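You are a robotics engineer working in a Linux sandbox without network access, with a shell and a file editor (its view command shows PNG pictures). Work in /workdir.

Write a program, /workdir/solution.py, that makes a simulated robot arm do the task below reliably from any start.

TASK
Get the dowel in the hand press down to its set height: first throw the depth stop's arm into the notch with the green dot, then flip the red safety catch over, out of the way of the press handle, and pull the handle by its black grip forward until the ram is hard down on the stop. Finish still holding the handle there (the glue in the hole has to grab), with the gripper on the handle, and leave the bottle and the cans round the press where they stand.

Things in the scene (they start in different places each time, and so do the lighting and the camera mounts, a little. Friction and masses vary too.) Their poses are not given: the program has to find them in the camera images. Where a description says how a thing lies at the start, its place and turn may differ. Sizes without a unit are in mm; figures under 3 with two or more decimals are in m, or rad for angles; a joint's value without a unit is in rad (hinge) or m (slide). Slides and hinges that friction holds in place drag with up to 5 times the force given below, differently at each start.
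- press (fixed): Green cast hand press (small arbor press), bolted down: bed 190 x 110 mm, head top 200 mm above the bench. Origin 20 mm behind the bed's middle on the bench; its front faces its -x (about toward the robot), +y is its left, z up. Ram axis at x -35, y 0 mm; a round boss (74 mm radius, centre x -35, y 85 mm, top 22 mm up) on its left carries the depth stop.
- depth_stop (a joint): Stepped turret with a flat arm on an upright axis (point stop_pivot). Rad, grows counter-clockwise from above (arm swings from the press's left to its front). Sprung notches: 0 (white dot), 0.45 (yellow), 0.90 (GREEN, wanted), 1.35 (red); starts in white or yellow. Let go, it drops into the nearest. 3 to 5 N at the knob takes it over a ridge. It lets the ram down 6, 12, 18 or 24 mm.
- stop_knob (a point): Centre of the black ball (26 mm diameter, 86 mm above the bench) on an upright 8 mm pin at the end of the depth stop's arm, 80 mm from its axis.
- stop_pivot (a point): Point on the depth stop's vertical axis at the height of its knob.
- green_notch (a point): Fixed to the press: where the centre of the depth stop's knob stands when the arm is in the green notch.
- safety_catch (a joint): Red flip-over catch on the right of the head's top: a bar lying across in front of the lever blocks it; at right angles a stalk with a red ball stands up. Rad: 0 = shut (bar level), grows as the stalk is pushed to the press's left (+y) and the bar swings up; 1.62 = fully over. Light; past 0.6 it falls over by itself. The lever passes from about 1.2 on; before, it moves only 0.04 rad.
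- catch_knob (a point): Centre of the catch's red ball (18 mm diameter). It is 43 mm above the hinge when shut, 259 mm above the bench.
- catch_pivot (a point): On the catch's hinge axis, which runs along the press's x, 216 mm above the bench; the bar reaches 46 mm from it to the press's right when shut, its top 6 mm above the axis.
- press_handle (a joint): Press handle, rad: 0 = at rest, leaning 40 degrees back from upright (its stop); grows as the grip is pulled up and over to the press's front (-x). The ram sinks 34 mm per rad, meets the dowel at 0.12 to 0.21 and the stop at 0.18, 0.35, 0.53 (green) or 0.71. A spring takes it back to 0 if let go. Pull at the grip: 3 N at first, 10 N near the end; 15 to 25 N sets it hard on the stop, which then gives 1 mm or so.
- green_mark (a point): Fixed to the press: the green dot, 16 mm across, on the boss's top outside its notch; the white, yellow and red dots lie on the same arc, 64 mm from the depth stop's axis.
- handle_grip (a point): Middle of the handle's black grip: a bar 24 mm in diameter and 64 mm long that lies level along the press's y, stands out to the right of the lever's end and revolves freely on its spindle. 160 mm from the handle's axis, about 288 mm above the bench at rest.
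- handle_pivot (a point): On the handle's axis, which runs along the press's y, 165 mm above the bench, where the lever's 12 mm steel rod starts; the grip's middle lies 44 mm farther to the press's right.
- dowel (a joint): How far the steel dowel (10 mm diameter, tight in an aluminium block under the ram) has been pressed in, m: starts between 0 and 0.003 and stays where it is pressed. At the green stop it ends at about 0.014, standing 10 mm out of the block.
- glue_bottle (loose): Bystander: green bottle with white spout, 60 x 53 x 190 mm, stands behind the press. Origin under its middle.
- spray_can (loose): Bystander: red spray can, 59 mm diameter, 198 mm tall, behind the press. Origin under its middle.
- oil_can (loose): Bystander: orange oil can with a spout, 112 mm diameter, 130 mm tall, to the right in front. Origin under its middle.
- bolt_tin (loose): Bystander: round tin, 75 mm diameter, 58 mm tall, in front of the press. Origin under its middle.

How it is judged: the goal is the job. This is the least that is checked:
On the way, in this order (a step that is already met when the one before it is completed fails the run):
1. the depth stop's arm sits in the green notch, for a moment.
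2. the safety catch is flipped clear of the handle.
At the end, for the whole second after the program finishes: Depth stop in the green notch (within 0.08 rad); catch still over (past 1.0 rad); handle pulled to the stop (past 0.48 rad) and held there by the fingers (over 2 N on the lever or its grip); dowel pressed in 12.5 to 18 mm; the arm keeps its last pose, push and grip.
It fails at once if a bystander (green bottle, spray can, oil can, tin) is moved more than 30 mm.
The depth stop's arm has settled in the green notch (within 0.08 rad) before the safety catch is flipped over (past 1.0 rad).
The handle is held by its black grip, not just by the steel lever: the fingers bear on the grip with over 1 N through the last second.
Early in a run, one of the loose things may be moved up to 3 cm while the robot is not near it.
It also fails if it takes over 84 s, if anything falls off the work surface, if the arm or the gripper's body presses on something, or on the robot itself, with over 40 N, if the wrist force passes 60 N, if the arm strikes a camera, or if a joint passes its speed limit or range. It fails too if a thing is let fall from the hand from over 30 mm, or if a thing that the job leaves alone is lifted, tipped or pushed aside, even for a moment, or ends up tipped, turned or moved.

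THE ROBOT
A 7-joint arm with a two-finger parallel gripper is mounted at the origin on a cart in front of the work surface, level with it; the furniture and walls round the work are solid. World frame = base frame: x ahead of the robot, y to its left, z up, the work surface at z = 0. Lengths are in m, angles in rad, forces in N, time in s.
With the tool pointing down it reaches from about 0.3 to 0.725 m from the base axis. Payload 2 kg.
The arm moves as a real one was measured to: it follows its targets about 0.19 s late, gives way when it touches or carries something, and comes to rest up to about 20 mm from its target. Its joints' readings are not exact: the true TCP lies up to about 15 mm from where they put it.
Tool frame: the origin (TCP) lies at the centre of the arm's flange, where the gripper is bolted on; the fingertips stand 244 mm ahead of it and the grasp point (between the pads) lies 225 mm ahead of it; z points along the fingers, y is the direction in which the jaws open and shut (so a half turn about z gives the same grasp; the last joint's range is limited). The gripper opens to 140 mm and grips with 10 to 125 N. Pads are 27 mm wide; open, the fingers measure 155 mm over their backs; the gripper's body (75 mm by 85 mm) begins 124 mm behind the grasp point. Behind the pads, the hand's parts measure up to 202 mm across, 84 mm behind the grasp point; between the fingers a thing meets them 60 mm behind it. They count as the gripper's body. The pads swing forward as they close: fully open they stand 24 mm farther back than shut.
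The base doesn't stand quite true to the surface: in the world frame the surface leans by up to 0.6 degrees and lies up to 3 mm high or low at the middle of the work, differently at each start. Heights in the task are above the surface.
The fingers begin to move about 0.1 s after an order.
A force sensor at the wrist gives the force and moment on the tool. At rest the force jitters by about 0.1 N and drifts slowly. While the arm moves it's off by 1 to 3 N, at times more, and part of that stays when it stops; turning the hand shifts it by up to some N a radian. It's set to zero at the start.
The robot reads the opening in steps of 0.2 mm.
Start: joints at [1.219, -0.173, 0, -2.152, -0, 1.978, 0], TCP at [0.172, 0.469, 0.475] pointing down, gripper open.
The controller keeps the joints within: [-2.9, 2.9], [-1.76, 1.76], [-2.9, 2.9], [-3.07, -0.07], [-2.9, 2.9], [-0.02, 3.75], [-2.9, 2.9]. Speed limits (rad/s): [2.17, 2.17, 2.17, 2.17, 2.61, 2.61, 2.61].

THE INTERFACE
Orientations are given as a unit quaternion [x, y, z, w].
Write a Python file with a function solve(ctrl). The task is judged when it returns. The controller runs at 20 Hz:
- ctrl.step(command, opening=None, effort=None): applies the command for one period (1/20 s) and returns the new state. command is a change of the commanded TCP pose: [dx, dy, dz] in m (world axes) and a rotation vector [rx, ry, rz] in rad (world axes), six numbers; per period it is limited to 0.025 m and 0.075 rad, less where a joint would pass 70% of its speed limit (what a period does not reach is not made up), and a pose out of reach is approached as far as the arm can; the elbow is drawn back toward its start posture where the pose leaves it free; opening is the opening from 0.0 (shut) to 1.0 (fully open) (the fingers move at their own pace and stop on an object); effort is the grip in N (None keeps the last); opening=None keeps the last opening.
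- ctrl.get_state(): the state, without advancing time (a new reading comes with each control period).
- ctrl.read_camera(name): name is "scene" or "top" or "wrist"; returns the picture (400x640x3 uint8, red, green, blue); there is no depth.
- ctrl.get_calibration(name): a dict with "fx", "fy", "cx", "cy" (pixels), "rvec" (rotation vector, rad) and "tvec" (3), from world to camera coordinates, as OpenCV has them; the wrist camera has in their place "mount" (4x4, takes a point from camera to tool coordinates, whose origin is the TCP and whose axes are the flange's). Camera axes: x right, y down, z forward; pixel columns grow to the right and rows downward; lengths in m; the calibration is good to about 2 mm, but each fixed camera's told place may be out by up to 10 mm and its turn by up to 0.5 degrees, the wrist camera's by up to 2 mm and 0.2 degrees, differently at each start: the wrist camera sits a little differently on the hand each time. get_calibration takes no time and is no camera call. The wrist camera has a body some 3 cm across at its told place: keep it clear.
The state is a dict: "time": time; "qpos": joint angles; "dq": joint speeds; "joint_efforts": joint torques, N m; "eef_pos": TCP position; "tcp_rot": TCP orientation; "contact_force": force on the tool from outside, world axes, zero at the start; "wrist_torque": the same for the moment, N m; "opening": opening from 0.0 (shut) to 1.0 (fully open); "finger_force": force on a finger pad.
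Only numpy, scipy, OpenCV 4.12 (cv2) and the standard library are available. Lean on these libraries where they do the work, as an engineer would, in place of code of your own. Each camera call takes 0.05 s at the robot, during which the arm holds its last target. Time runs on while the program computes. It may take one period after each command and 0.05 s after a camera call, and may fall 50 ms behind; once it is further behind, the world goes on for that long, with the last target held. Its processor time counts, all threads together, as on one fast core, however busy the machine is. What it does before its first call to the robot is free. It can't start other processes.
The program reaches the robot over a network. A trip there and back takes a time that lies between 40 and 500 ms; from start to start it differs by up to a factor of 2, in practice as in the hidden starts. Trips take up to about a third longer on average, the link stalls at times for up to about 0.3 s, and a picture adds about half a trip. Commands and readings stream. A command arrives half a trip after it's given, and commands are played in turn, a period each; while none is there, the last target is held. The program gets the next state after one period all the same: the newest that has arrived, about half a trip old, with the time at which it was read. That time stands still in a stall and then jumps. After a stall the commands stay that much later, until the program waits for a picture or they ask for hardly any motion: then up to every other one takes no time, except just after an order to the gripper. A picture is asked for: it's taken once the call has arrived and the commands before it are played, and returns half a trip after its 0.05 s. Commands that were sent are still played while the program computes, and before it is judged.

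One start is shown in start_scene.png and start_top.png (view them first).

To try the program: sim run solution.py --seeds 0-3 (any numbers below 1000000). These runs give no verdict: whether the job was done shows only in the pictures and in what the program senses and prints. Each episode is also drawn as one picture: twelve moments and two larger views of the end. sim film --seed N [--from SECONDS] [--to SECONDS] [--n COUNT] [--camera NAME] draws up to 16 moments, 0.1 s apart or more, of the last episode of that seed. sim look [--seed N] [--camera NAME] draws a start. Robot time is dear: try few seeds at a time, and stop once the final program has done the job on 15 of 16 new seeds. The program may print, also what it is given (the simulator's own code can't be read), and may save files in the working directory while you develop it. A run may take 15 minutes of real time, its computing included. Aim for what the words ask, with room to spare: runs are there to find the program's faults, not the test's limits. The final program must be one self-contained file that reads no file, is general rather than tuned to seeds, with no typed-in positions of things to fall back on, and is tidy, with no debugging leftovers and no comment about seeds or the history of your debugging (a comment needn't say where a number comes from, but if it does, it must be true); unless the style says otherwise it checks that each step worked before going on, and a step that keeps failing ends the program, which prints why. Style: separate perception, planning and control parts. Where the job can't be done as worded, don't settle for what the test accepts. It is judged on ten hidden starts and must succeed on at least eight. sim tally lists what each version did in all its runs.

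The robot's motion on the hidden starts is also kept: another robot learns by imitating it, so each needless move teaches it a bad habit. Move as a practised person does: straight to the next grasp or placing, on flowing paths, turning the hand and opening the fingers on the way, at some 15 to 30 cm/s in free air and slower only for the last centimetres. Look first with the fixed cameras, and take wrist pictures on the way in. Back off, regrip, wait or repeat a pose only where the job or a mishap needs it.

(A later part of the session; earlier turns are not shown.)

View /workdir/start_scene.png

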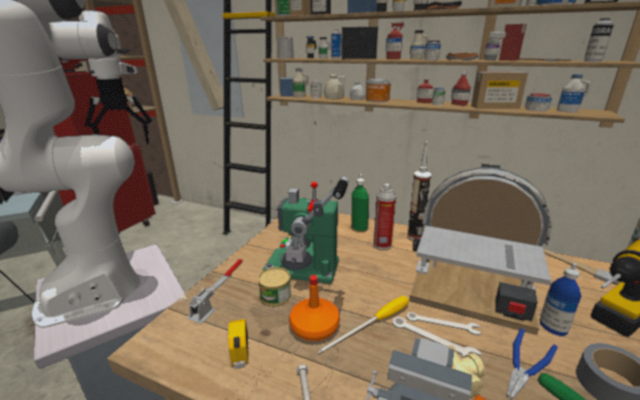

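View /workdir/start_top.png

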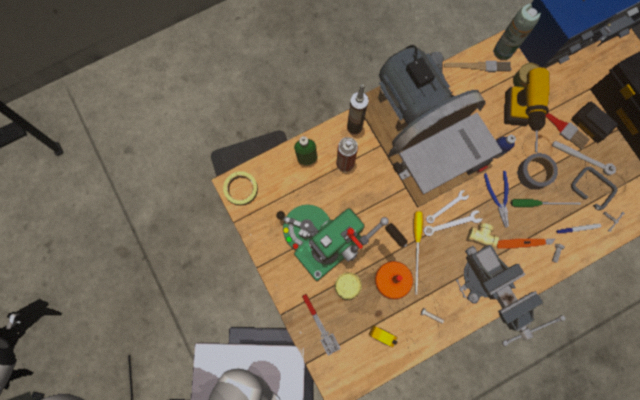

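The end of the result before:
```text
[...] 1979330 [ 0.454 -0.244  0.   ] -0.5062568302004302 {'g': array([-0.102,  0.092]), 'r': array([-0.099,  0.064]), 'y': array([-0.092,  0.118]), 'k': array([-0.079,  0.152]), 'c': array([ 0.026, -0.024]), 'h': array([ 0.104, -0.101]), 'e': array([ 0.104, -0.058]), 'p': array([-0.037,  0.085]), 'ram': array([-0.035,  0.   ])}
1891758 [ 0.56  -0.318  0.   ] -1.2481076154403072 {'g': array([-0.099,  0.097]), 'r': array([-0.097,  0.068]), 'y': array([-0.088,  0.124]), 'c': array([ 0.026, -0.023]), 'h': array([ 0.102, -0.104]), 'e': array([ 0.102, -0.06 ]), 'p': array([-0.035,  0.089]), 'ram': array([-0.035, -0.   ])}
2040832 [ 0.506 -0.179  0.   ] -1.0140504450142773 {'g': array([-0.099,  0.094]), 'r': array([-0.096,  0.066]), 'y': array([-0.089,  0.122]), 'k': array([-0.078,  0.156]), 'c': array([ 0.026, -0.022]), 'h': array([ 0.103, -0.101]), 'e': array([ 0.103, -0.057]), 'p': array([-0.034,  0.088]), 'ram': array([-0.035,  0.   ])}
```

```bash
cd /workdir; mkdir -p looks; time (for s in $(seq 10 33); do p=$(sim look --seed $s --camera top | awk '{print $2}'); cp $p looks/top_$s.png; done); python3 -c "
import cv2,numpy as np
ims=[cv2.imread(f'looks/top_{s}.png') for s in range(10,34)];print(ims[0].shape)
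k=ims[0].shape[1]//640
ims=[cv2.resize(i[110*k:330*k,220*k:460*k],(300,275)) for i in ims]
cv2.imwrite('a.png',np.vstack([np.hstack(ims[i:i+6]) for i in range(0,24,6)]))"
```

View /workdir/a.png

```text
(400, 640, 3)

real	1m19.131s
user	0m0.723s
sys	0m0.276s
```

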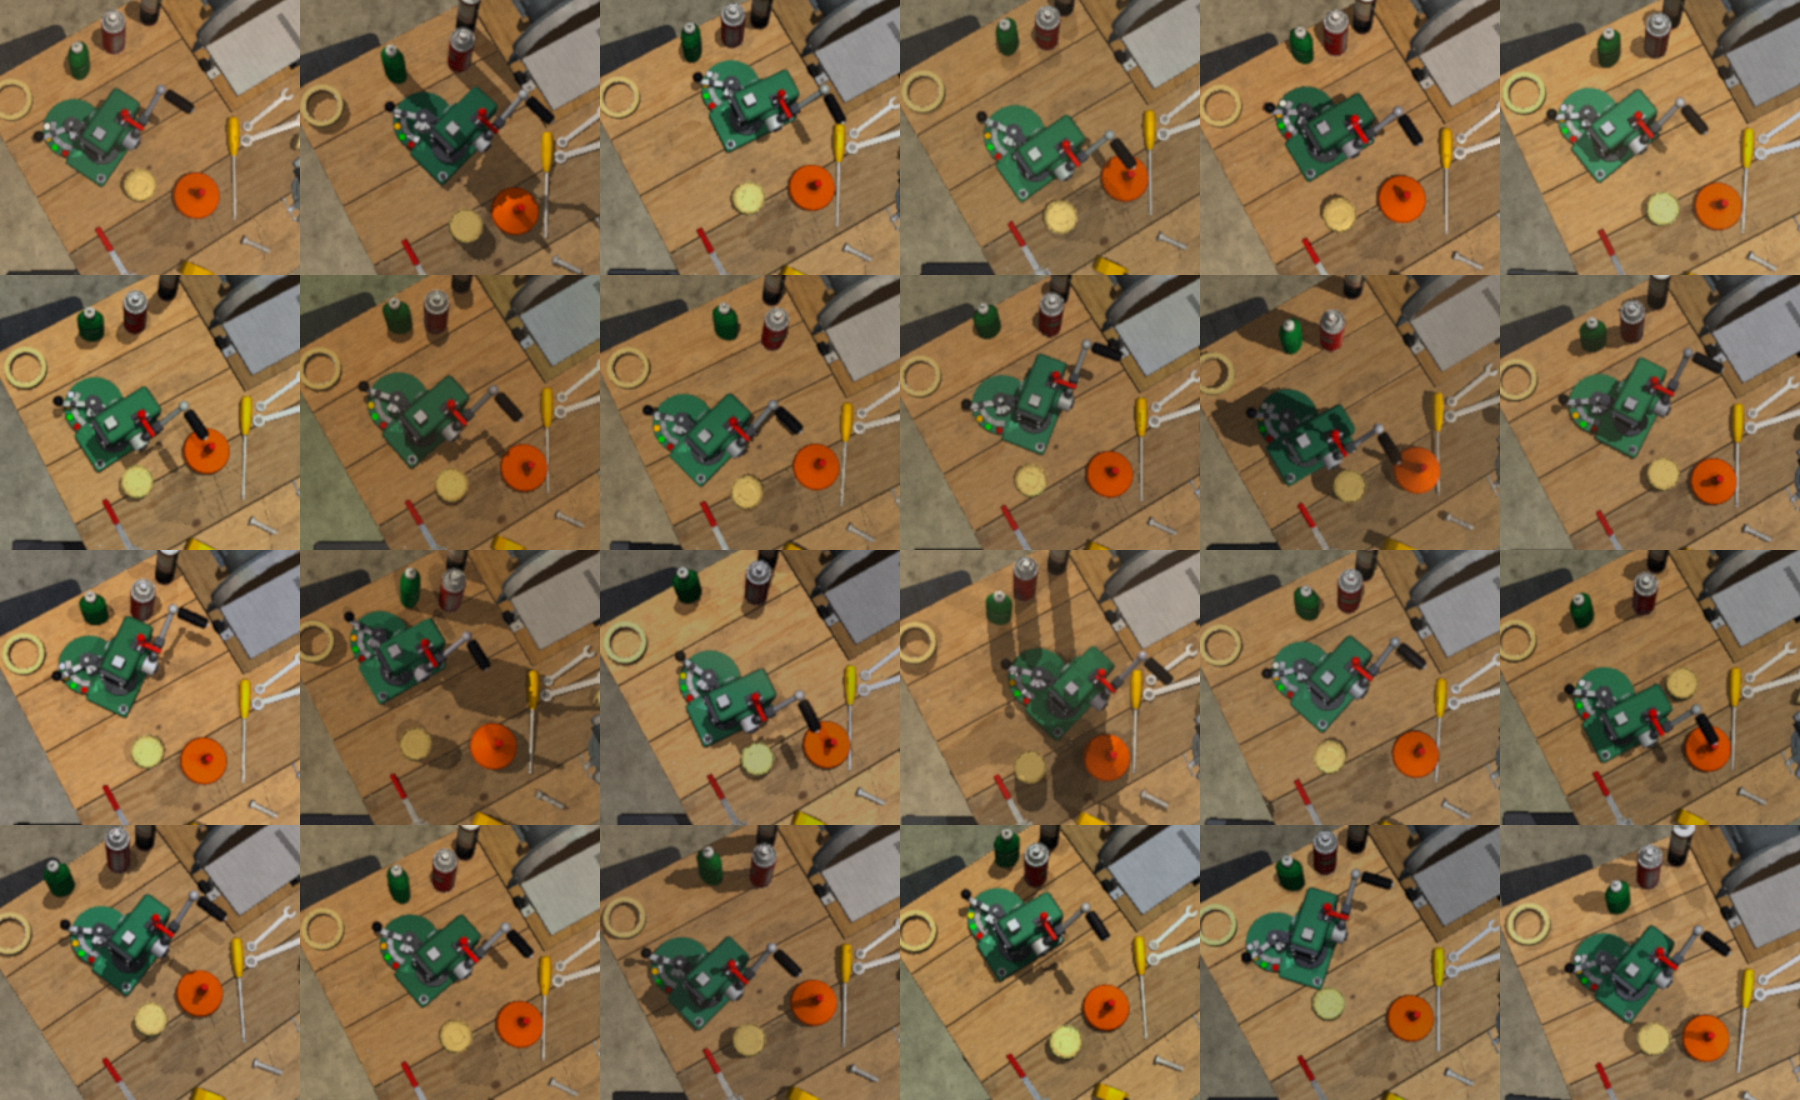

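```bash
cd /workdir; cat > part1.py <<'E'
"""Press a dowel home with a hand press: set the depth stop, flip the catch, pull the handle."""
from dataclasses import dataclass

import cv2
import numpy as np
from scipy.interpolate import BSpline
from scipy.ndimage import map_coordinates
from scipy.optimize import least_squares, minimize
from scipy.spatial.transform import Rotation

# ----------------------------------------------------------------------------------------------
# The press, in its own frame (m, rad)
# ----------------------------------------------------------------------------------------------

WHITE, YELLOW, GREEN, RED = 0.0, 0.45, 0.90, 1.35      # notches of the depth stop
STOP_AXIS = np.array([-0.035, 0.085, 0.0])
STOP_ZERO = 0.55                                       # from the press's +y to the white notch
KNOB_ARM, KNOB_RADIUS = 0.080, 0.013
DOT_RADIUS = 0.008
CATCH_HINGE = np.array([0.026, -0.022, 0.216])
CATCH_STALK, CATCH_BALL_RADIUS, CATCH_OVER = 0.043, 0.009, 1.62
GRIP_HUB = np.array([0.0, -0.102, 0.165])              # centre of the circle of the grip's middle
LEVER, LEVER_LEAN = 0.160, np.radians(40)
GRIP_RADIUS, GRIP_LENGTH = 0.012, 0.064
HANDLE_ON_STOP = 0.53
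X, Y, Z = np.eye(3)


def on_stop_arc(angle, radius, height):
    a = STOP_ZERO + angle
    return STOP_AXIS + [-radius * np.sin(a), radius * np.cos(a), height]


def stop_knob(angle):
    return on_stop_arc(angle, KNOB_ARM, 0.086)


def notch_dot(angle):
    return on_stop_arc(angle, 0.064, 0.022)


def catch_ball(angle):
    return CATCH_HINGE + CATCH_STALK * np.array([0.0, np.sin(angle), np.cos(angle)])


def handle_grip(angle):
    lean = LEVER_LEAN - angle
    return GRIP_HUB + LEVER * np.array([np.sin(lean), 0.0, np.cos(lean)])


@dataclass
class Press:
    """Where the press stands in the world."""
    origin: np.ndarray
    yaw: float

    @property
    def rotation(self):
        return Rotation.from_rotvec(self.yaw * Z)

    def to_world(self, points):
        return self.rotation.apply(points) + self.origin

    def to_local(self, points):
        return self.rotation.apply(points - self.origin, inverse=True)


class StepFailed(Exception):
    pass


# ----------------------------------------------------------------------------------------------
# Perception
# ----------------------------------------------------------------------------------------------

def ramp(value, low, high):
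    return np.clip((value - low) / (high - low), 0.0, 1.0)


def likeness(image, colour):
    """How well each pixel matches a named paint, 0 to 1; ratios keep shadows from mattering."""
    r, g, b = cv2.split(image.astype(np.float32) + 4.0)
    if colour == "casting":
        return ramp(g / r, 1.2, 1.6) * ramp(b / g, 0.35, 0.5) * ramp(b / g, 1.0, 0.85)
    if colour == "green":
        return ramp(g / np.maximum(r, b), 2.1, 3.1) * ramp(g, 40, 70)
    if colour == "red":
        return ramp(r / g, 2.0, 3.2) * ramp(r / b, 2.0, 3.2) * ramp((g - b) / r, 0.25, 0.15)
    if colour == "yellow":
        return ramp(g / b, 2.5, 4.0) * ramp(g / r, 0.5, 0.6) * ramp(g / r, 1.3, 1.1)
    brightest = np.maximum(np.maximum(r, g), b)
    return ramp(brightest, 60, 40) * ramp(brightest - np.minimum(np.minimum(r, g), b), 20, 10)


class View:
    """A picture with the camera pose (camera to world) it was taken from."""

    def __init__(self, image, calibration, rotation, position):
        self.image, self.rotation, self.position = image, rotation, position
        self.focal = np.array([calibration["fx"], calibration["fy"]])
        self.centre = np.array([calibration["cx"], calibration["cy"]])

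    def project(self, points):
        local = (points - self.position) @ self.rotation
        return local[..., :2] / local[..., 2:] * self.focal + self.centre

    def point_at_height(self, pixel, height):
        ray = self.rotation @ np.append((pixel - self.centre) / self.focal, 1.0)
        return self.position + ray * (height - self.position[2]) / ray[2]

    def sample(self, layer, points):
        return map_coordinates(layer, self.project(points).T[::-1], order=1)


def fixed_view(ctrl, name):
    calibration = ctrl.get_calibration(name)
    rotation = Rotation.from_rotvec(np.ravel(calibration["rvec"])).as_matrix().T
    position = -rotation @ np.ravel(calibration["tvec"])
    return View(ctrl.read_camera(name), calibration, rotation, position)


def top_patches():
    """Groups of points on the untouched press that show one colour from above."""
    along = np.linspace(-1.0, 1.0, 5)[:, None]
    return [
        ("green", notch_dot(GREEN)[None]),
        ("red", notch_dot(RED)[None]),
        ("red", catch_ball(0.0)[None]),
        ("red", CATCH_HINGE + [0.0, -0.028, 0.006] + 0.012 * along * Y),
        ("black", handle_grip(0.0) + 0.027 * along * Y),
        ("casting", np.array([on_stop_arc(a, 0.062, 0.022) for a in np.linspace(-1.5, -0.5, 5)])),
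        ("casting", [0.025, 0.018, 0.200] + 0.03 * along * X),
    ]


def find_press(view):
    """Fit the press to the top picture: try every turn about each green spot, then polish."""
    patches = top_patches()
    layers = {colour: cv2.GaussianBlur(likeness(view.image, colour), (0, 0), 1.3)
              for colour in {colour for colour, _ in patches}}

    def score(poses):
        poses = np.atleast_2d(poses)
        turns = Rotation.from_rotvec(poses[:, 2:] * Z).as_matrix().transpose(0, 2, 1)
        origins = (poses * [1.0, 1.0, 0.0])[:, None]
        return np.mean([view.sample(layers[colour], points @ turns + origins).mean(axis=0)
                        for colour, points in patches], axis=0)

    spots = cv2.connectedComponentsWithStats((layers["green"] > 0.15).astype(np.uint8))[3][1:]
    if len(spots) == 0:
        return None
    dot, yaws = notch_dot(GREEN), np.arange(-np.pi, np.pi, 0.02)
    offsets = Rotation.from_rotvec(yaws[:, None] * Z).apply(dot)
    poses = np.vstack([np.column_stack([(view.point_at_height(spot, dot[2]) - offsets)[:, :2], yaws])
                       for spot in spots])
    start = poses[np.argmax(score(poses))]
    simplex = start + np.vstack([np.zeros(3), np.diag([0.003, 0.003, 0.02])])
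    fit = minimize(lambda pose: -score(pose)[0], start, method="Nelder-Mead",
                   options={"initial_simplex": simplex, "maxfev": 50})
    print('topscore',-fit.fun) #DBG
    return Press(np.append(fit.x[:2], 0.0), fit.x[2]) if -fit.fun > 0.5 else None


def find_notch(view, press):
    """The starting notch: the black knob stands over it and the arm hides its dot."""
    black = cv2.GaussianBlur(likeness(view.image, "black"), (0, 0), 1.5)
    yellow = cv2.GaussianBlur(likeness(view.image, "yellow"), (0, 0), 1.0)
    in_white, in_yellow = view.sample(black, press.to_world([stop_knob(WHITE), stop_knob(YELLOW)]))
    dot_shows = view.sample(yellow, press.to_world([notch_dot(YELLOW)]))[0]
    print('notch',in_white,in_yellow,dot_shows) #DBG
    return WHITE if in_white + 0.5 * dot_shows > in_yellow + 0.2 else YELLOW
E
cat > t1.py <<'E'
from part1 import *
import pickle,time
c=pickle.load(open('data/p_2040832.pkl','rb'))['top_c']
R=cv2.Rodrigues(c['rvec'])[0].T
ims=[]
for s in range(10,34):
    im=cv2.imread(f'looks/top_{s}.png')[...,::-1].copy()
    v=View(im,c,R,-R@c['tvec']);t=time.process_time();p=find_press(v);n=find_notch(v,p)
    print(s,p.origin.round(3),round(p.yaw,2),n,'reach',np.hypot(*p.to_world(handle_grip(0))[:2]).round(3),np.hypot(*p.to_world(stop_knob(.9))[:2]).round(3),round(time.process_time()-t,3))
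    b=cv2.resize(im,None,fx=2,fy=2)
    for q in np.vstack([q for _,q in top_patches()]+[stop_knob(n)]):
        cv2.circle(b,tuple(np.round(v.project(p.to_world(q))*2+.5).astype(int)),2,(0,255,255),-1)
    u,w=(v.project(p.to_world([0,0,.1]))*2).astype(int);ims.append(b[w-130:w+130,u-150:u+170])
cv2.imwrite('a.png',np.vstack([np.hstack(ims[i:i+6]) for i in range(0,24,6)])[...,::-1])
E
python3 t1.py | paste - - -
```

View /workdir/a.png

```text
topscore 0.8438464999198914	notch 0.0 0.640762 0.14957778	10 [ 0.508 -0.168  0.   ] -0.62 0.45 reach 0.616 0.471 0.04
topscore 0.874454140663147	notch 0.8211204 0.0 0.940215	11 [ 0.511 -0.285  0.   ] -0.77 0.0 reach 0.67 0.514 0.038
topscore 0.8931456804275513	notch 2.0167305e-05 0.8564653 0.18472011	12 [ 0.564 -0.286  0.   ] -1.13 0.45 reach 0.667 0.617 0.038
topscore 0.8828834295272827	notch 0.75154984 0.0 0.8997389	13 [ 0.456 -0.252  0.   ] -0.99 0.0 reach 0.581 0.485 0.039
topscore 0.916850745677948	notch 0.0 0.7785402 0.5117364	14 [ 0.506 -0.23   0.   ] -1.01 0.45 reach 0.603 0.532 0.038
topscore 0.7550197839736938	notch 0.0 0.28282765 0.23725408	15 [ 0.511 -0.195  0.   ] -0.89 0.45 reach 0.601 0.515 0.034
topscore 0.9148412942886353	notch 0.0 0.8562274 0.12439334	16 [ 0.467 -0.202  0.   ] -1.01 0.45 reach 0.555 0.489 0.037
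topscore 0.8176370859146118	notch 0.6222263 0.00017188808 0.79813504	17 [ 0.485 -0.22   0.   ] -0.89 0.0 reach 0.596 0.491 0.036
topscore 0.9132358431816101	notch 0.8545926 0.0 0.9517031	18 [ 0.444 -0.186  0.   ] -0.79 0.0 reach 0.553 0.433 0.037
topscore 0.8946412205696106	notch 0.7048197 0.0 0.93682206	19 [ 0.526 -0.237  0.   ] -0.39 0.0 reach 0.69 0.468 0.036
topscore 0.7993742227554321	notch 8.228312e-05 0.96095455 0.009599203	20 [ 0.431 -0.187  0.   ] -1.07 0.45 reach 0.509 0.46 0.035
topscore 0.8348485827445984	notch 0.5260044 0.0 0.951699	21 [ 0.518 -0.231  0.   ] -0.5 0.0 reach 0.671 0.473 0.033
topscore 0.9024530053138733	notch 0.0 0.87813205 0.08443323	22 [ 0.555 -0.205  0.   ] -0.48 0.45 reach 0.691 0.501 0.035
topscore 0.8385893702507019	notch 0.89397055 0.0 0.74252146	23 [ 0.566 -0.168  0.   ] -1.06 0.0 reach 0.611 0.593 0.036
topscore 0.8961421847343445	notch 0.7094026 9.392805e-06 0.898295	24 [ 0.457 -0.231  0.   ] -1.17 0.0 reach 0.545 0.507 0.036
topscore 0.7561302185058594	notch 0.5758518 0.0 0.8007866	25 [ 0.492 -0.321  0.   ] -0.8 0.0 reach 0.676 0.511 0.033
topscore 0.8643417358398438	notch 0.0 0.81209517 0.14102833	26 [ 0.515 -0.231  0.   ] -0.75 0.45 reach 0.642 0.502 0.036
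topscore 0.8930749893188477	notch 0.0 0.9205714 0.0	27 [ 0.422 -0.225  0.   ] -1.11 0.45 reach 0.523 0.463 0.035
topscore 0.8844006657600403	notch 0.8416776 9.115045e-06 0.9368788	28 [ 0.549 -0.232  0.   ] -0.66 0.0 reach 0.681 0.523 0.036
topscore 0.9140697121620178	notch 0.89691 0.0 0.9267535	29 [ 0.509 -0.248  0.   ] -0.88 0.0 reach 0.632 0.518 0.035
topscore 0.868380606174469	notch 0.8616618 6.328037e-06 0.9098697	30 [ 0.46  -0.182  0.   ] -0.81 0.0 reach 0.562 0.45 0.035
topscore 0.9010387659072876	notch 0.80980855 0.0 0.9554604	31 [ 0.566 -0.209  0.   ] -1.02 0.0 reach 0.638 0.59 0.035
topscore 0.869646430015564	notch 0.0 0.91998756 0.13780509	32 [ 0.563 -0.178  0.   ] -0.34 0.45 reach 0.698 0.489 0.033
topscore 0.9062039256095886	notch 0.0 0.90667135 0.082194865	33 [ 0.48 -0.24  0.  ] -0.68 0.45 reach 0.628 0.46 0.034
```

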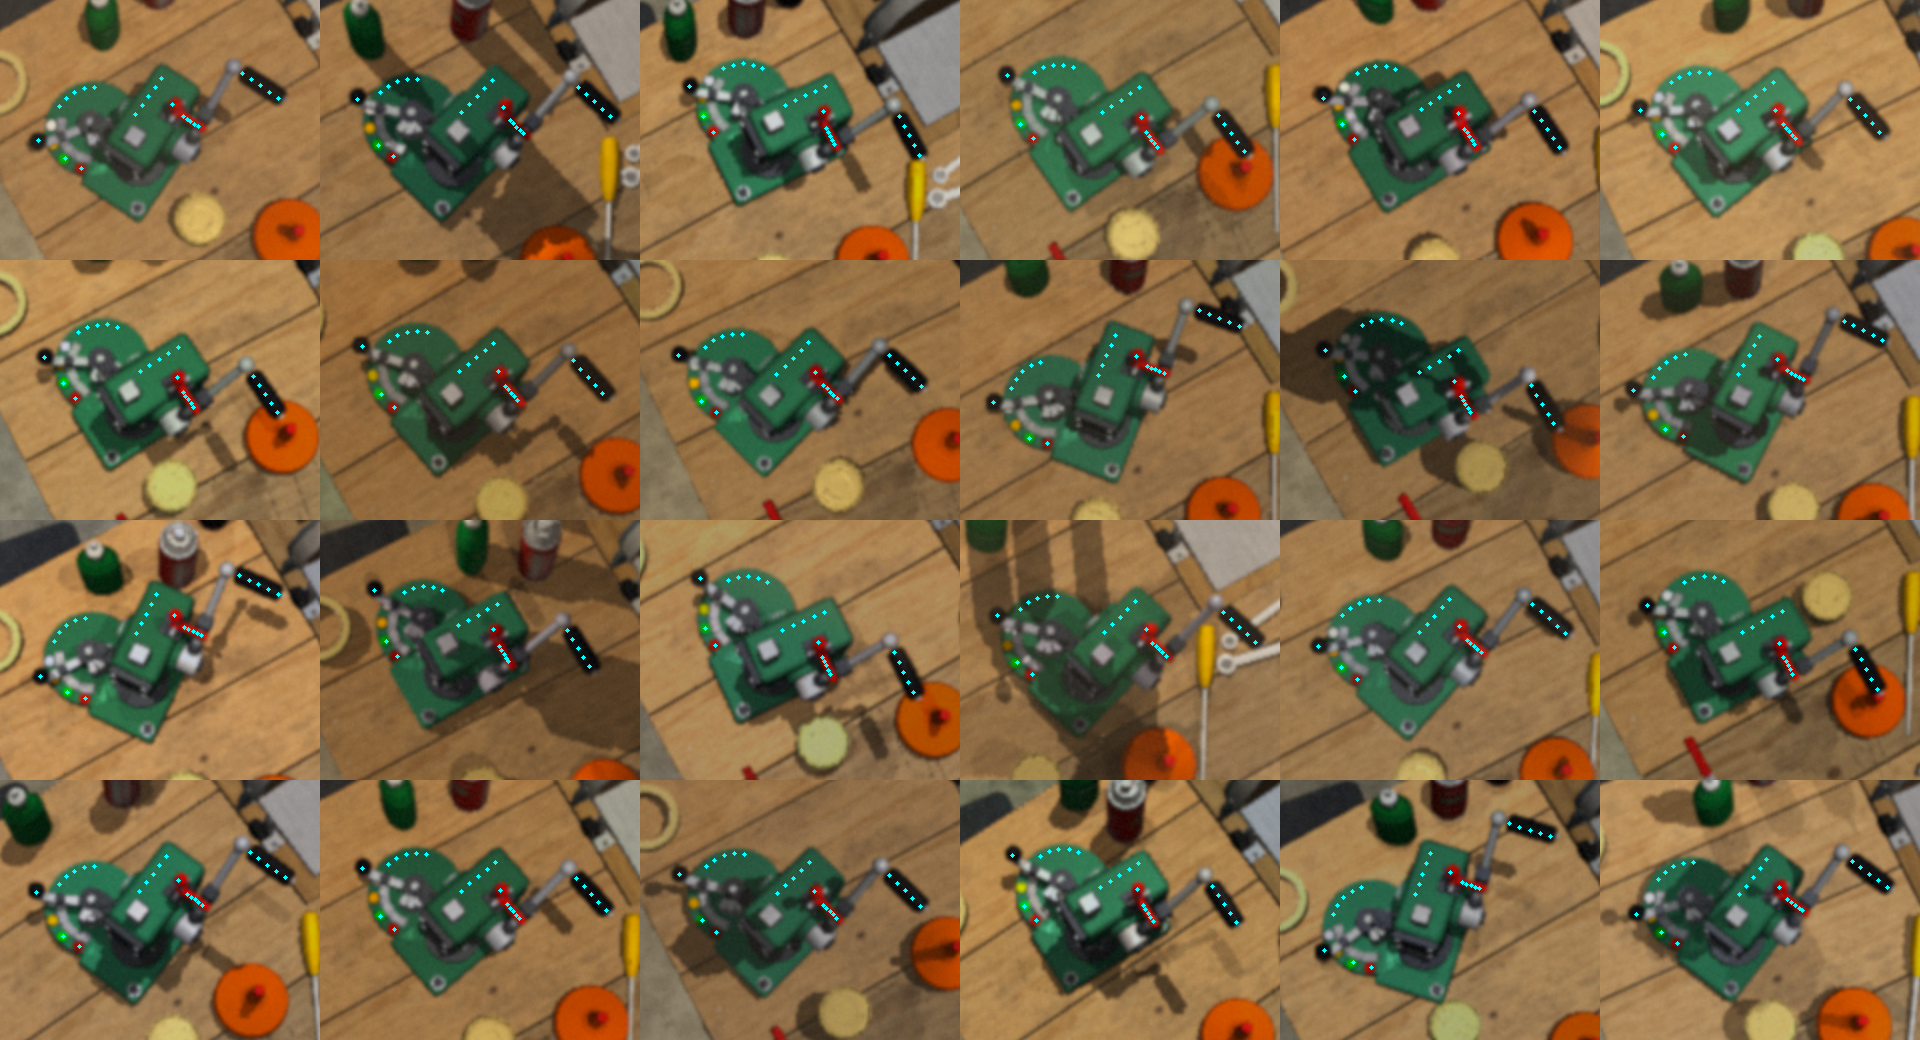

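```bash
cd /workdir; cat > e1.py <<'E'
import pickle
def tool(p):
    R=Rotation.from_euler('xz',[np.pi-p[4],p[3]]);return p[:3]-R.apply([0,0,.225]),R
def solve(ctrl):
    v=fixed_view(ctrl,'top');P=find_press(v);n=find_notch(v,P)
    s=ctrl.get_state();cp=s['eef_pos'].copy();cR=Rotation.from_quat(s['tcp_rot'])
    x=cR.apply(X);cur=np.r_[cp+cR.apply([0,0,.225]),np.arctan2(x[1],x[0]),0]
    log=[];pics=[]
    def step(p,o):
        nonlocal cp,cR
        q,R=tool(p);s=ctrl.step(np.r_[q-cp,(R*cR.inv()).as_rotvec()],o);cp,cR=q,R
        log.append((p,q,R.as_quat(),s))
    def go(l,yaw,tilt,o):
        nonlocal cur
        g=np.r_[P.to_world(l),P.yaw+yaw,tilt];N=int(max(np.linalg.norm(g[:3]-cur[:3])/.2,abs(g[3]-cur[3])*1.3,.8)*20)
        for u in np.arange(1,N+1)/N: step(cur+(g-cur)*(3*u*u-2*u**3),o)
        cur=g
        a=ctrl.get_state();im=ctrl.read_camera('wrist');b=ctrl.get_state()
        for i in range(10):step(g,o)
        pics.append((im,a,b,ctrl.read_camera('wrist'),ctrl.get_state(),len(log)))
    go(stop_knob(n)+[0,0,.07],STOP_ZERO+n,0,.5)
    go(stop_knob(GREEN)+[0,0,.07],STOP_ZERO+GREEN,0,.4)
    go([-.08,.07,.29],np.pi/2,0,0)
    go([.026,-.06,.31],np.pi/2,0,0)
    go(handle_grip(0)+[-.02,0,.07],np.pi/2,.35,.5)
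    pickle.dump((P.origin,P.yaw,n,log,pics,ctrl.get_calibration('wrist')),open('data/e_%d.pkl'%(P.origin[0]*1000),'wb'))
E
cat part1.py e1.py > exp.py; sim run exp.py --seeds 0-1; cat > t2.py <<'E'
from part1 import *
import pickle,glob
np.set_printoptions(precision=1,suppress=True,linewidth=170)
rows=[]
for f in sorted(glob.glob('data/e_*')):
    o,y,n,log,pics,c=pickle.load(open(f,'rb'));P=Press(o,y)
    for i,(p,q,R,s) in enumerate(log):
        Rm=Rotation.from_quat(s['tcp_rot']);g=s['eef_pos']+Rm.apply([0,0,.225])
        if i%4==0:print(i,round(s['time'],2),p[:3]*1e3,(g-p[:3])*1e3,(s['eef_pos']-q)*1e3,(Rm*Rotation.from_quat(R).inv()).as_rotvec()*1e3,s['contact_force'])
    r=[]
    for im,a,b,im2,s,_ in pics:
        print(a['time'],b['time'],s['time'],(b['eef_pos']-s['eef_pos'])*1e3,b['dq']*100)
        Rm=Rotation.from_quat(s['tcp_rot']).as_matrix();M=c['mount']
        v=View(im2,c,Rm@M[:3,:3],s['eef_pos']+Rm@M[:3,3]);im2=im2.copy()
        for q in [notch_dot(a) for a in(0,.45,.9,1.35)]+[stop_knob(n),catch_ball(0),handle_grip(0)]:
            cv2.circle(im2,tuple(np.round(v.project(P.to_world(q))).astype(int)),2,(0,255,255),-1)
        r.append(im2)
    rows.append(np.vstack(r))
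cv2.imwrite('a.png',np.hstack(rows)[...,::-1])
E
python3 t2.py
```

View /workdir/a.png

```text
seed 0: ran (12.43 s)
  peaks (forces smoothed over 0.04 s; joint_speed as a share of its limit): {'wrist_N': 2.01, 'joint_speed': 0.31}
  printed:
    topscore 0.9101244807243347
    notch 0.0 0.9111071 0.3990703
seed 1: ran (13.51 s)
  peaks (forces smoothed over 0.04 s; joint_speed as a share of its limit): {'wrist_N': 1.85, 'joint_speed': 0.46}
  printed:
    topscore 0.9197351336479187
    notch 0.91958994 0.0 0.97401327
seed 0 drawn, picture: /workdir/pics/film_6_0.png
seed 1 drawn, picture: /workdir/pics/film_6_1.png
2 run
0 0.26 [172.3 468.4 248.2] [-0.2  0.4  0.1] [0.  1.2 0.1] [-3.4  1.3  0.9] [-0.1  0.1 -0. ]
4 0.46 [177.6 458.5 246.5] [-5.5 10.3  1.8] [-5.2 11.1  1.8] [-3.4  1.3 22.1] [-0.2 -0.1 -0.2]
8 0.66 [189.  437.  242.8] [-16.6  30.8   4.4] [-16.1  32.    4.4] [-5.2  2.4 67.2] [ 0.   0.5 -0.1]
12 0.86 [205.6 405.7 237.5] [-27.3  52.8   4.6] [-25.3  56.2   4.5] [-14.5   9.7 116.3] [-0.9  1.  -0.3]
16 1.06 [226.4 366.3 230.8] [-34.1  69.3   6.5] [-30.1  73.9   6.4] [-19.   19.3 154.8] [-0.8  0.3  0.3]
20 1.26 [250.5 320.8 223. ] [-39.6  81.6   9.9] [-33.8  85.7   9.8] [-16.2  27.4 181.3] [-0.3  1.2  0. ]
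24 1.46 [277.  270.9 214.5] [-42.9  89.2  12.3] [-36.7  93.3  12.2] [-15.2  29.2 200.3] [-0.2  1.4 -0.5]
28 1.66 [304.7 218.6 205.5] [-44.9  93.2  13.7] [-38.5  96.9  13.5] [-13.5  30.1 212.5] [-0.8  1.2 -0.6]
32 1.86 [332.8 165.5 196.5] [-45.9  94.   14.3] [-39.5  96.9  14.2] [-10.   30.  215.3] [-0.9  0.6  1.8]
36 2.06 [360.3 113.6 187.6] [-46.3  92.2  14.4] [-40.3  94.1  14.3] [ -5.8  27.4 203.9] [-1.6  0.1 -0.1]
40 2.26 [386.3  64.6 179.2] [-45.7  88.5  14.1] [-40.7  89.2  14.1] [ -1.4  22.6 179.7] [ 0.   0.8 -0.3]
44 2.46 [409.7  20.5 171.7] [-45.4  82.7  15.7] [-42.4  80.7  15.7] [  9.8  12.7 157.5] [-1.4 -0.3 -0. ]
48 2.66 [429.5 -17.1 165.3] [-45.2  74.6  12.6] [-44.   69.9  12.6] [ 21.2   4.1 135. ] [-1.5 -0.3  0.5]
52 2.86 [444.9 -46.1 160.3] [-40.2  61.3   9.6] [-40.2  57.3   9.6] [ 17.9  -1.2 108.5] [-1.1  0.1 -0.7]
56 3.06 [454.9 -64.9 157.1] [-31.   42.2   7.1] [-31.6  41.3   7.1] [ 3.9 -2.9 76.4] [-1.8 -0.7 -0.2]
60 3.26 [458.4 -71.6 156. ] [-20.3  22.5   3.4] [-20.3  22.5   3.4] [-0.1 -0.2 34.4] [-1.2  0.  -0.4]
64 3.74 [458.4 -71.6 156. ] [-7.9  0.3 -2.2] [-6.3  1.2 -2.2] [ -4.    7.3 -11.1] [-1.6  0.4 -0.3]
68 3.94 [458.4 -71.6 156. ] [-7.5  1.5 -1.7] [-6.1  2.4 -1.7] [ -3.8   6.4 -11.2] [-1.9  0.4 -0.3]
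72 4.42 [457.1 -72.3 156. ] [-6.4  1.9 -1.2] [-4.9  2.9 -1.2] [ -4.7   6.5 -31.5] [-2.   0.3 -0.2]
76 4.62 [448.2 -77.3 156. ] [ 2.5  6.7 -1.3] [ 4.1  7.9 -1.4] [  -5.6    6.6 -162.2] [-2.   0.2 -0.5]
80 4.82 [433.9 -85.2 156. ] [16.5 12.1 -1. ] [18.  13.7 -1. ] [  -8.1    5.4 -313.8] [-1.5  0.6 -0. ]
84 5.02 [418.2 -93.9 156. ] [28.3 13.6 -2.8] [30.8 15.  -2.8] [  -8.5    9.5 -393.8] [-1.  -0.3  0.8]
88 5.22 [ 405.  -101.3  156. ] [30.  14.7 -5.7] [33.7 14.2 -5.7] [  -0.9   16.9 -380.6] [-0.8  0.5 -0.3]
92 5.42 [ 397.9 -105.2  156. ] [23.2 11.9 -5.2] [26.3 10.4 -5.2] [   4.9   14.7 -267. ] [-0.7 -0.5 -0.6]
96 5.89 [ 397.6 -105.4  156. ] [ 5.1  4.8 -3.8] [ 6.3  1.1 -3.9] [ 16.2   5.3 -29.2] [-0.6 -0.1 -0.2]
100 6.09 [ 397.6 -105.4  156. ] [ 4.7  4.8 -4. ] [ 5.9  1.2 -4. ] [ 16.    5.6 -22.5] [-0.4  0.1 -0.1]
104 6.58 [ 397.8 -105.8  157.5] [ 3.   1.4 -4.6] [ 4.5  1.  -4.6] [  1.9   6.7 -17.2] [-0.4  0.3  0.1]
108 6.78 [ 401.9 -114.2  187.1] [ -1.3   9.4 -34.2] [  0.3   9.3 -34.2] [  0.4   7.  -43.4] [-0.1  0.2 -0. ]
112 6.97 [ 408.7 -127.9  235.5] [ -7.7  20.9 -79.2] [ -6.6  21.5 -79.2] [ -2.9   4.5 -75.4] [-0.7  0.9 -1.4]
116 7.17 [ 414.5 -139.9  277.6] [ -9.6  22.1 -89.7] [ -8.6  23.3 -89.7] [ -5.6   4.3 -80.9] [-1.   0.7 -1.5]
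120 7.66 [ 416.2 -143.4  290. ] [ 2.1 -0.5 -4.9] [-1.9  0.3 -5. ] [ -3.2 -17.6 -19.8] [-0.3 -0.8  1.4]
124 7.86 [ 416.2 -143.4  290. ] [ 1.5  0.3 -3.8] [-1.7  1.1 -3.8] [ -3.6 -14.3 -14.9] [ 0.1 -0.1 -0.1]
128 8.06 [ 416.2 -143.4  290. ] [ 1.4  0.9 -3.9] [-1.6  1.7 -3.9] [ -3.5 -13.3 -13.8] [-0.  -0.   0.3]
132 8.54 [ 419.2 -158.6  291.8] [-2.  15.7 -5.7] [-4.7 16.7 -5.7] [ -4.3 -12.  -13.8] [-0.  -0.   0.2]
136 8.74 [ 429.2 -210.3  298.1] [-12.4  66.2 -12.2] [-15.   67.2 -12.2] [ -4.6 -11.2 -12.9] [ 0.   1.  -0.2]
140 8.94 [ 440.7 -269.8  305.4] [-21.7 102.4 -16. ] [-25.  104.6 -16. ] [ -9.6 -14.7  -9.5] [-0.9  1.8 -0.9]
144 9.14 [ 447.8 -306.2  309.8] [-20.3  85.1 -12.6] [-25.6  87.4 -12.7] [ -9.9 -23.5 -11.6] [-0.3  0.8  0.5]
148 9.63 [ 448.1 -308.   310. ] [-2.4 -0.7 -7.5] [-3.9  1.7 -7.5] [-10.6  -6.7 -17.1] [ 0.2  0.1 -0. ]
152 9.83 [ 448.1 -308.   310. ] [-1.4 -0.8 -6.9] [-2.3  1.5 -6.9] [-10.   -4.  -16.6] [-0.3 -0.   0.2]
156 10.31 [ 448.5 -308.8  310.5] [-1.1  1.  -6.2] [-1.2  3.  -6.2] [ -8.7  -0.7 -15.3] [-0.2 -0.1 -0.1]
160 10.51 [ 455.1 -322.9  321. ] [ -8.   15.  -16.7] [  7.2   8.7 -15.9] [ 28.3  67.1 -15.9] [-0.   0.   0.1]
164 10.71 [ 466.  -346.   338.2] [-18.4  35.  -32.2] [ 20.4  16.3 -27.4] [ 85.2 172.6 -16. ] [-0.1  0.5 -0.1]
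168 10.91 [ 475.5 -366.   353.2] [-14.9  33.4 -33.7] [ 28.8  12.7 -23.6] [ 97.2 197.  -17.6] [0.3 0.6 0.2]
172 11.39 [ 478.3 -371.9  357.6] [-1.7 -2.8 -4.1] [ 5.6 -5.1 -1.5] [ 16.7  31.2 -19.2] [-0.5  0.1  0.3]
176 11.59 [ 478.3 -371.9  357.6] [-0.9 -1.5 -4.3] [ 5.  -3.3 -2.2] [ 13.7  25.1 -16.6] [-0.6  0.2  0.3]
180 11.79 [ 478.3 -371.9  357.6] [-0.1 -0.4 -4.9] [ 5.6 -2.3 -2.8] [ 14.   24.5 -16.1] [-0.5  0.1  0. ]
3.2583 3.5417 4.3167 [-2.1  0.1 -0.3] [-10.7  10.5   4.7   7.4   5.1   0.3  -4.3]
5.4667 5.7417 6.525 [ 3.7  1.2 -0.8] [ -4.9  -8.6   0.4  -7.5   0.2  -0.  -29.8]
7.325 7.6083 8.3917 [-0.2 -0.8 -4.3] [ -7.2   0.1   5.2  20.2   3.3 -17.7 -11.8]
9.1917 9.4833 10.2583 [-8.3  4.7 -0.4] [-13.7  32.4   0.3  33.7   6.7  -7.9 -16.6]
11.0583 11.3417 12.1333 [ 1.8 -2.7  0.7] [ -8.1 -10.6   3.9 -13.4   3.6  18.5  -6. ]
0 0.2 [172.4 468.5 248.2] [-0.3  0.3  0.1] [-0.   1.1  0.1] [-3.4  1.2  0.7] [-0.2 -0.  -0.2]
4 0.4 [179.  460.5 246.8] [-6.9  8.3  1.5] [-6.6  9.1  1.5] [-3.4  1.3 15.2] [ 0.1  0.2 -0.2]
8 0.6 [193.4 443.  243.6] [-19.7  23.6   2.9] [-18.9  25.1   2.9] [-6.5  3.4 42.4] [-0.7  0.3 -0.2]
12 0.8 [214.5 417.4 238.9] [-30.5  38.4   2.4] [-28.1  41.9   2.4] [-15.3  11.3  61.3] [-0.9  1.  -0.3]
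16 1.0 [241.2 385.  233.1] [-38.2  49.8   3.9] [-34.   53.8   3.8] [-17.3  19.2  67.1] [-0.2  0.8 -0.7]
20 1.19 [272.4 347.1 226.2] [-44.6  59.    6.6] [-40.1  62.9   6.6] [-16.6  20.5  78. ] [ 0.   0.5 -0.2]
24 1.4 [306.9 305.2 218.6] [-47.1  62.7   8.1] [-42.5  66.3   8. ] [-15.3  20.9  85.5] [ 0.2  1.5 -0.5]
28 1.59 [343.7 260.6 210.5] [-51.2  67.5   9.3] [-46.6  70.6   9.2] [-12.9  21.3  96.1] [0.1 0.9 0.2]
32 1.8 [381.6 214.5 202.1] [-51.7  66.9   9.5] [-47.1  69.1   9.5] [-8.9 21.1 97.3] [ 0.2  0.1 -0.4]
36 2.0 [419.5 168.5 193.8] [-54.   66.4  11. ] [-49.8  66.8  11. ] [-0.7 18.7 98.5] [ 0.8 -0.2 -0.3]
40 2.19 [456.3 123.9 185.7] [-58.6  66.4  13.4] [-55.6  63.8  13.4] [12.5 12.7 99.8] [ 0.8 -0.4  0.2]
44 2.4 [490.8  82.  178.1] [-59.7  60.   10.6] [-58.   56.5  10.5] [16.   6.7 92.9] [ 1.1 -0.5 -0.8]
48 2.59 [522.   44.1 171.2] [-57.7  54.3  10.5] [-57.7  53.2  10.5] [ 5.   0.  90.5] [ 0.8 -0.8 -0.2]
52 2.8 [548.7  11.7 165.3] [-51.4  46.5   9.5] [-51.4  45.6   9.5] [ 3.7 -0.2 74.7] [ 2.1 -1.1 -0.8]
56 3.0 [569.8 -14.  160.7] [-44.3  38.3   7.8] [-44.   37.8   7.8] [ 2.5  1.1 57.9] [ 1.4 -2.2  0. ]
60 3.2 [584.2 -31.4 157.5] [-33.9  27.1   5.1] [-34.1  27.2   5.1] [-0.7 -0.6 37.1] [ 1.5 -1.7 -0.2]
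64 3.39 [590.8 -39.4 156.1] [-21.7  12.8   1.8] [-22.6  14.2   1.8] [-6.1 -4.2 13.7] [ 1.6 -1.8  0.1]
68 3.79 [591.1 -39.8 156. ] [-4.6 -2.5 -3.3] [-6.3  0.6 -3.3] [-13.7  -7.7 -12. ] [ 1.8 -1.5 -0.3]
72 3.99 [591.1 -39.8 156. ] [-3.6 -0.8 -3.1] [-5.5  1.8 -3.1] [-11.6  -8.7  -9.6] [ 1.5 -0.9  0.1]
76 4.38 [590.7 -39.9 156. ] [-2.5  1.  -3.8] [-4.5  1.8 -3.8] [ -3.7  -8.5 -14.3] [ 1.6 -1.4 -0.4]
80 4.58 [583.9 -43.8 156. ] [ 4.4  5.  -3.9] [ 2.5  5.6 -3.9] [  -1.9   -8.6 -113.6] [ 1.9 -1.4 -0.3]
84 4.78 [572.7 -50.2 156. ] [15.4 11.2 -4.6] [13.7 10.9 -4.6] [   2.    -7.5 -222.3] [ 1.4 -1.2 -0.4]
88 4.97 [562.9 -55.8 156. ] [22.7 11.1 -6.2] [21.8 10.2 -6.2] [   4.6   -3.5 -237.1] [ 1.9 -1.2 -0.4]
92 5.37 [560.1 -57.4 156. ] [ 7.7  2.1 -6.2] [ 9.2 -0.  -6.2] [  9.5   7.2 -47.3] [ 0.9 -0.5  0.1]
96 5.58 [560.1 -57.4 156. ] [ 5.3  3.1 -5.1] [ 6.8  0.7 -5.1] [ 10.6   6.8 -27.2] [ 1.1 -0.5 -0.2]
100 5.78 [560.1 -57.4 156. ] [ 5.   4.3 -5.4] [ 6.7  1.8 -5.5] [ 10.7   7.7 -23.3] [ 1.2 -0.6  0. ]
104 6.16 [561.  -61.2 168.4] [  3.9   7.7 -18.2] [  5.7   5.1 -18.2] [ 11.4   8.4 -33.5] [ 1.2 -0.4 -0.2]
108 6.36 [564.2 -74.1 210.5] [  1.3  19.6 -58.2] [  2.3  17.2 -58.2] [ 10.3   5.  -66.2] [ 1.2 -0.1 -1.2]
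112 6.56 [567.8 -89.  258.9] [ -1.2  26.2 -82.8] [ -1.6  23.9 -82.8] [ 10.6  -1.1 -81.2] [-0.3 -0.8 -2.1]
116 6.77 [570.1 -98.  288.5] [ -0.   19.6 -58.5] [ -2.2  16.2 -58.5] [ 15.3  -9.2 -65.9] [ 1.  -0.9 -0.4]
120 7.17 [570.2 -98.5 290. ] [ 3.   4.6 -2.8] [-1.6  0.5 -2.9] [ 18.4 -20.4 -24.2] [ 0.8 -0.   0.9]
124 7.36 [570.2 -98.5 290. ] [ 2.4  6.5 -3.4] [-1.5  2.4 -3.4] [ 18.2 -17.  -20.2] [ 1.  -0.3 -0.2]
128 7.77 [ 570.1 -100.4  290.2] [ 2.3  8.3 -3.7] [-1.5  4.2 -3.8] [ 18.1 -16.6 -19.6] [ 1.2 -0.2 -0.3]
132 7.97 [ 569.3 -137.4  294.6] [ 3.1 44.8 -8.1] [-0.7 40.8 -8.2] [ 17.9 -16.6 -19.8] [ 1.1  0.4 -0.2]
136 8.17 [ 567.8 -198.   301.9] [  2.6  87.8 -14. ] [ -1.2  84.3 -14.1] [ 15.4 -16.8 -16.5] [ 0.1  1.9 -0.2]
140 8.36 [ 566.6 -250.7  308.2] [  0.3  87.6 -13.8] [ -3.8  85.8 -13.8] [  8.1 -18.2 -16.6] [ 0.6 -0.7  0. ]
144 8.77 [ 566.2 -266.2  310. ] [-6.2 -1.  -5.4] [-8.5  1.4 -5.4] [-10.3 -10.1 -21.3] [ 1.1 -1.9 -0.2]
148 8.97 [ 566.2 -266.2  310. ] [-2.9 -2.6 -6. ] [-4.3 -0.2 -6. ] [-10.8  -6.3 -18. ] [ 0.5 -0.7  0.1]
152 9.16 [ 566.2 -266.2  310. ] [-1.4 -0.3 -5.3] [-2.8  2.  -5.4] [-10.2  -6.2 -13.7] [ 0.7 -0.3  0. ]
156 9.56 [ 567.7 -272.5  314.4] [-2.1  7.4 -9.6] [ 1.8  4.3 -9.4] [ 13.9  16.9 -11.3] [ 0.9 -0.3  0. ]
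160 9.76 [ 572.6 -294.2  329.3] [ -6.9  28.  -23.9] [ 15.2   8.9 -21.7] [ 86.   98.2 -12.7] [ 0.6 -0.1 -0.2]
164 9.96 [ 578.4 -319.1  346.5] [ -1.1  34.9 -30.6] [ 30.1   7.1 -23.3] [128.2 138.6 -18.2] [ 0.7 -0.2 -0.9]
168 10.16 [ 581.9 -334.3  357. ] [  4.9  21.4 -21.5] [ 28.    0.6 -12.8] [100.9 102.9 -22.7] [ 0.7  0.3 -0.7]
172 10.54 [ 582.1 -335.1  357.6] [ 3.5  1.5 -3.3] [ 6.8 -3.9 -1.2] [ 30.8  10.5 -21.2] [ 0.7 -0.2 -0. ]
176 10.75 [ 582.1 -335.1  357.6] [ 4.   3.5 -5. ] [ 6.6 -1.8 -3.1] [ 29.6   8.8 -17.1] [ 0.7 -0.2  0.1]
3.45 3.6417 4.3333 [-4.2 -0.1  1.4] [-16.2  10.7  13.1  10.5   0.5   0.2  -0. ]
5.1333 5.325 6.0167 [ 3.7 -1.1 -0.9] [-10.6 -10.2   8.4 -10.1  -2.2  -0.1 -30.9]
6.8167 7.0167 7.7167 [-0.4 -0.7 -5.4] [ -8.2  -0.4   3.1  24.8  -0.3 -22.4 -11.2]
8.5083 8.7167 9.4083 [-7.1  2.7 -0.3] [-18.8  20.7  -0.   28.4   3.   -9.9 -17.8]
10.2083 10.3917 11.0833 [ 5.  -3.2  1.8] [ -6.6 -20.6   3.7 -27.3  -7.3  29.3   0. ]
```

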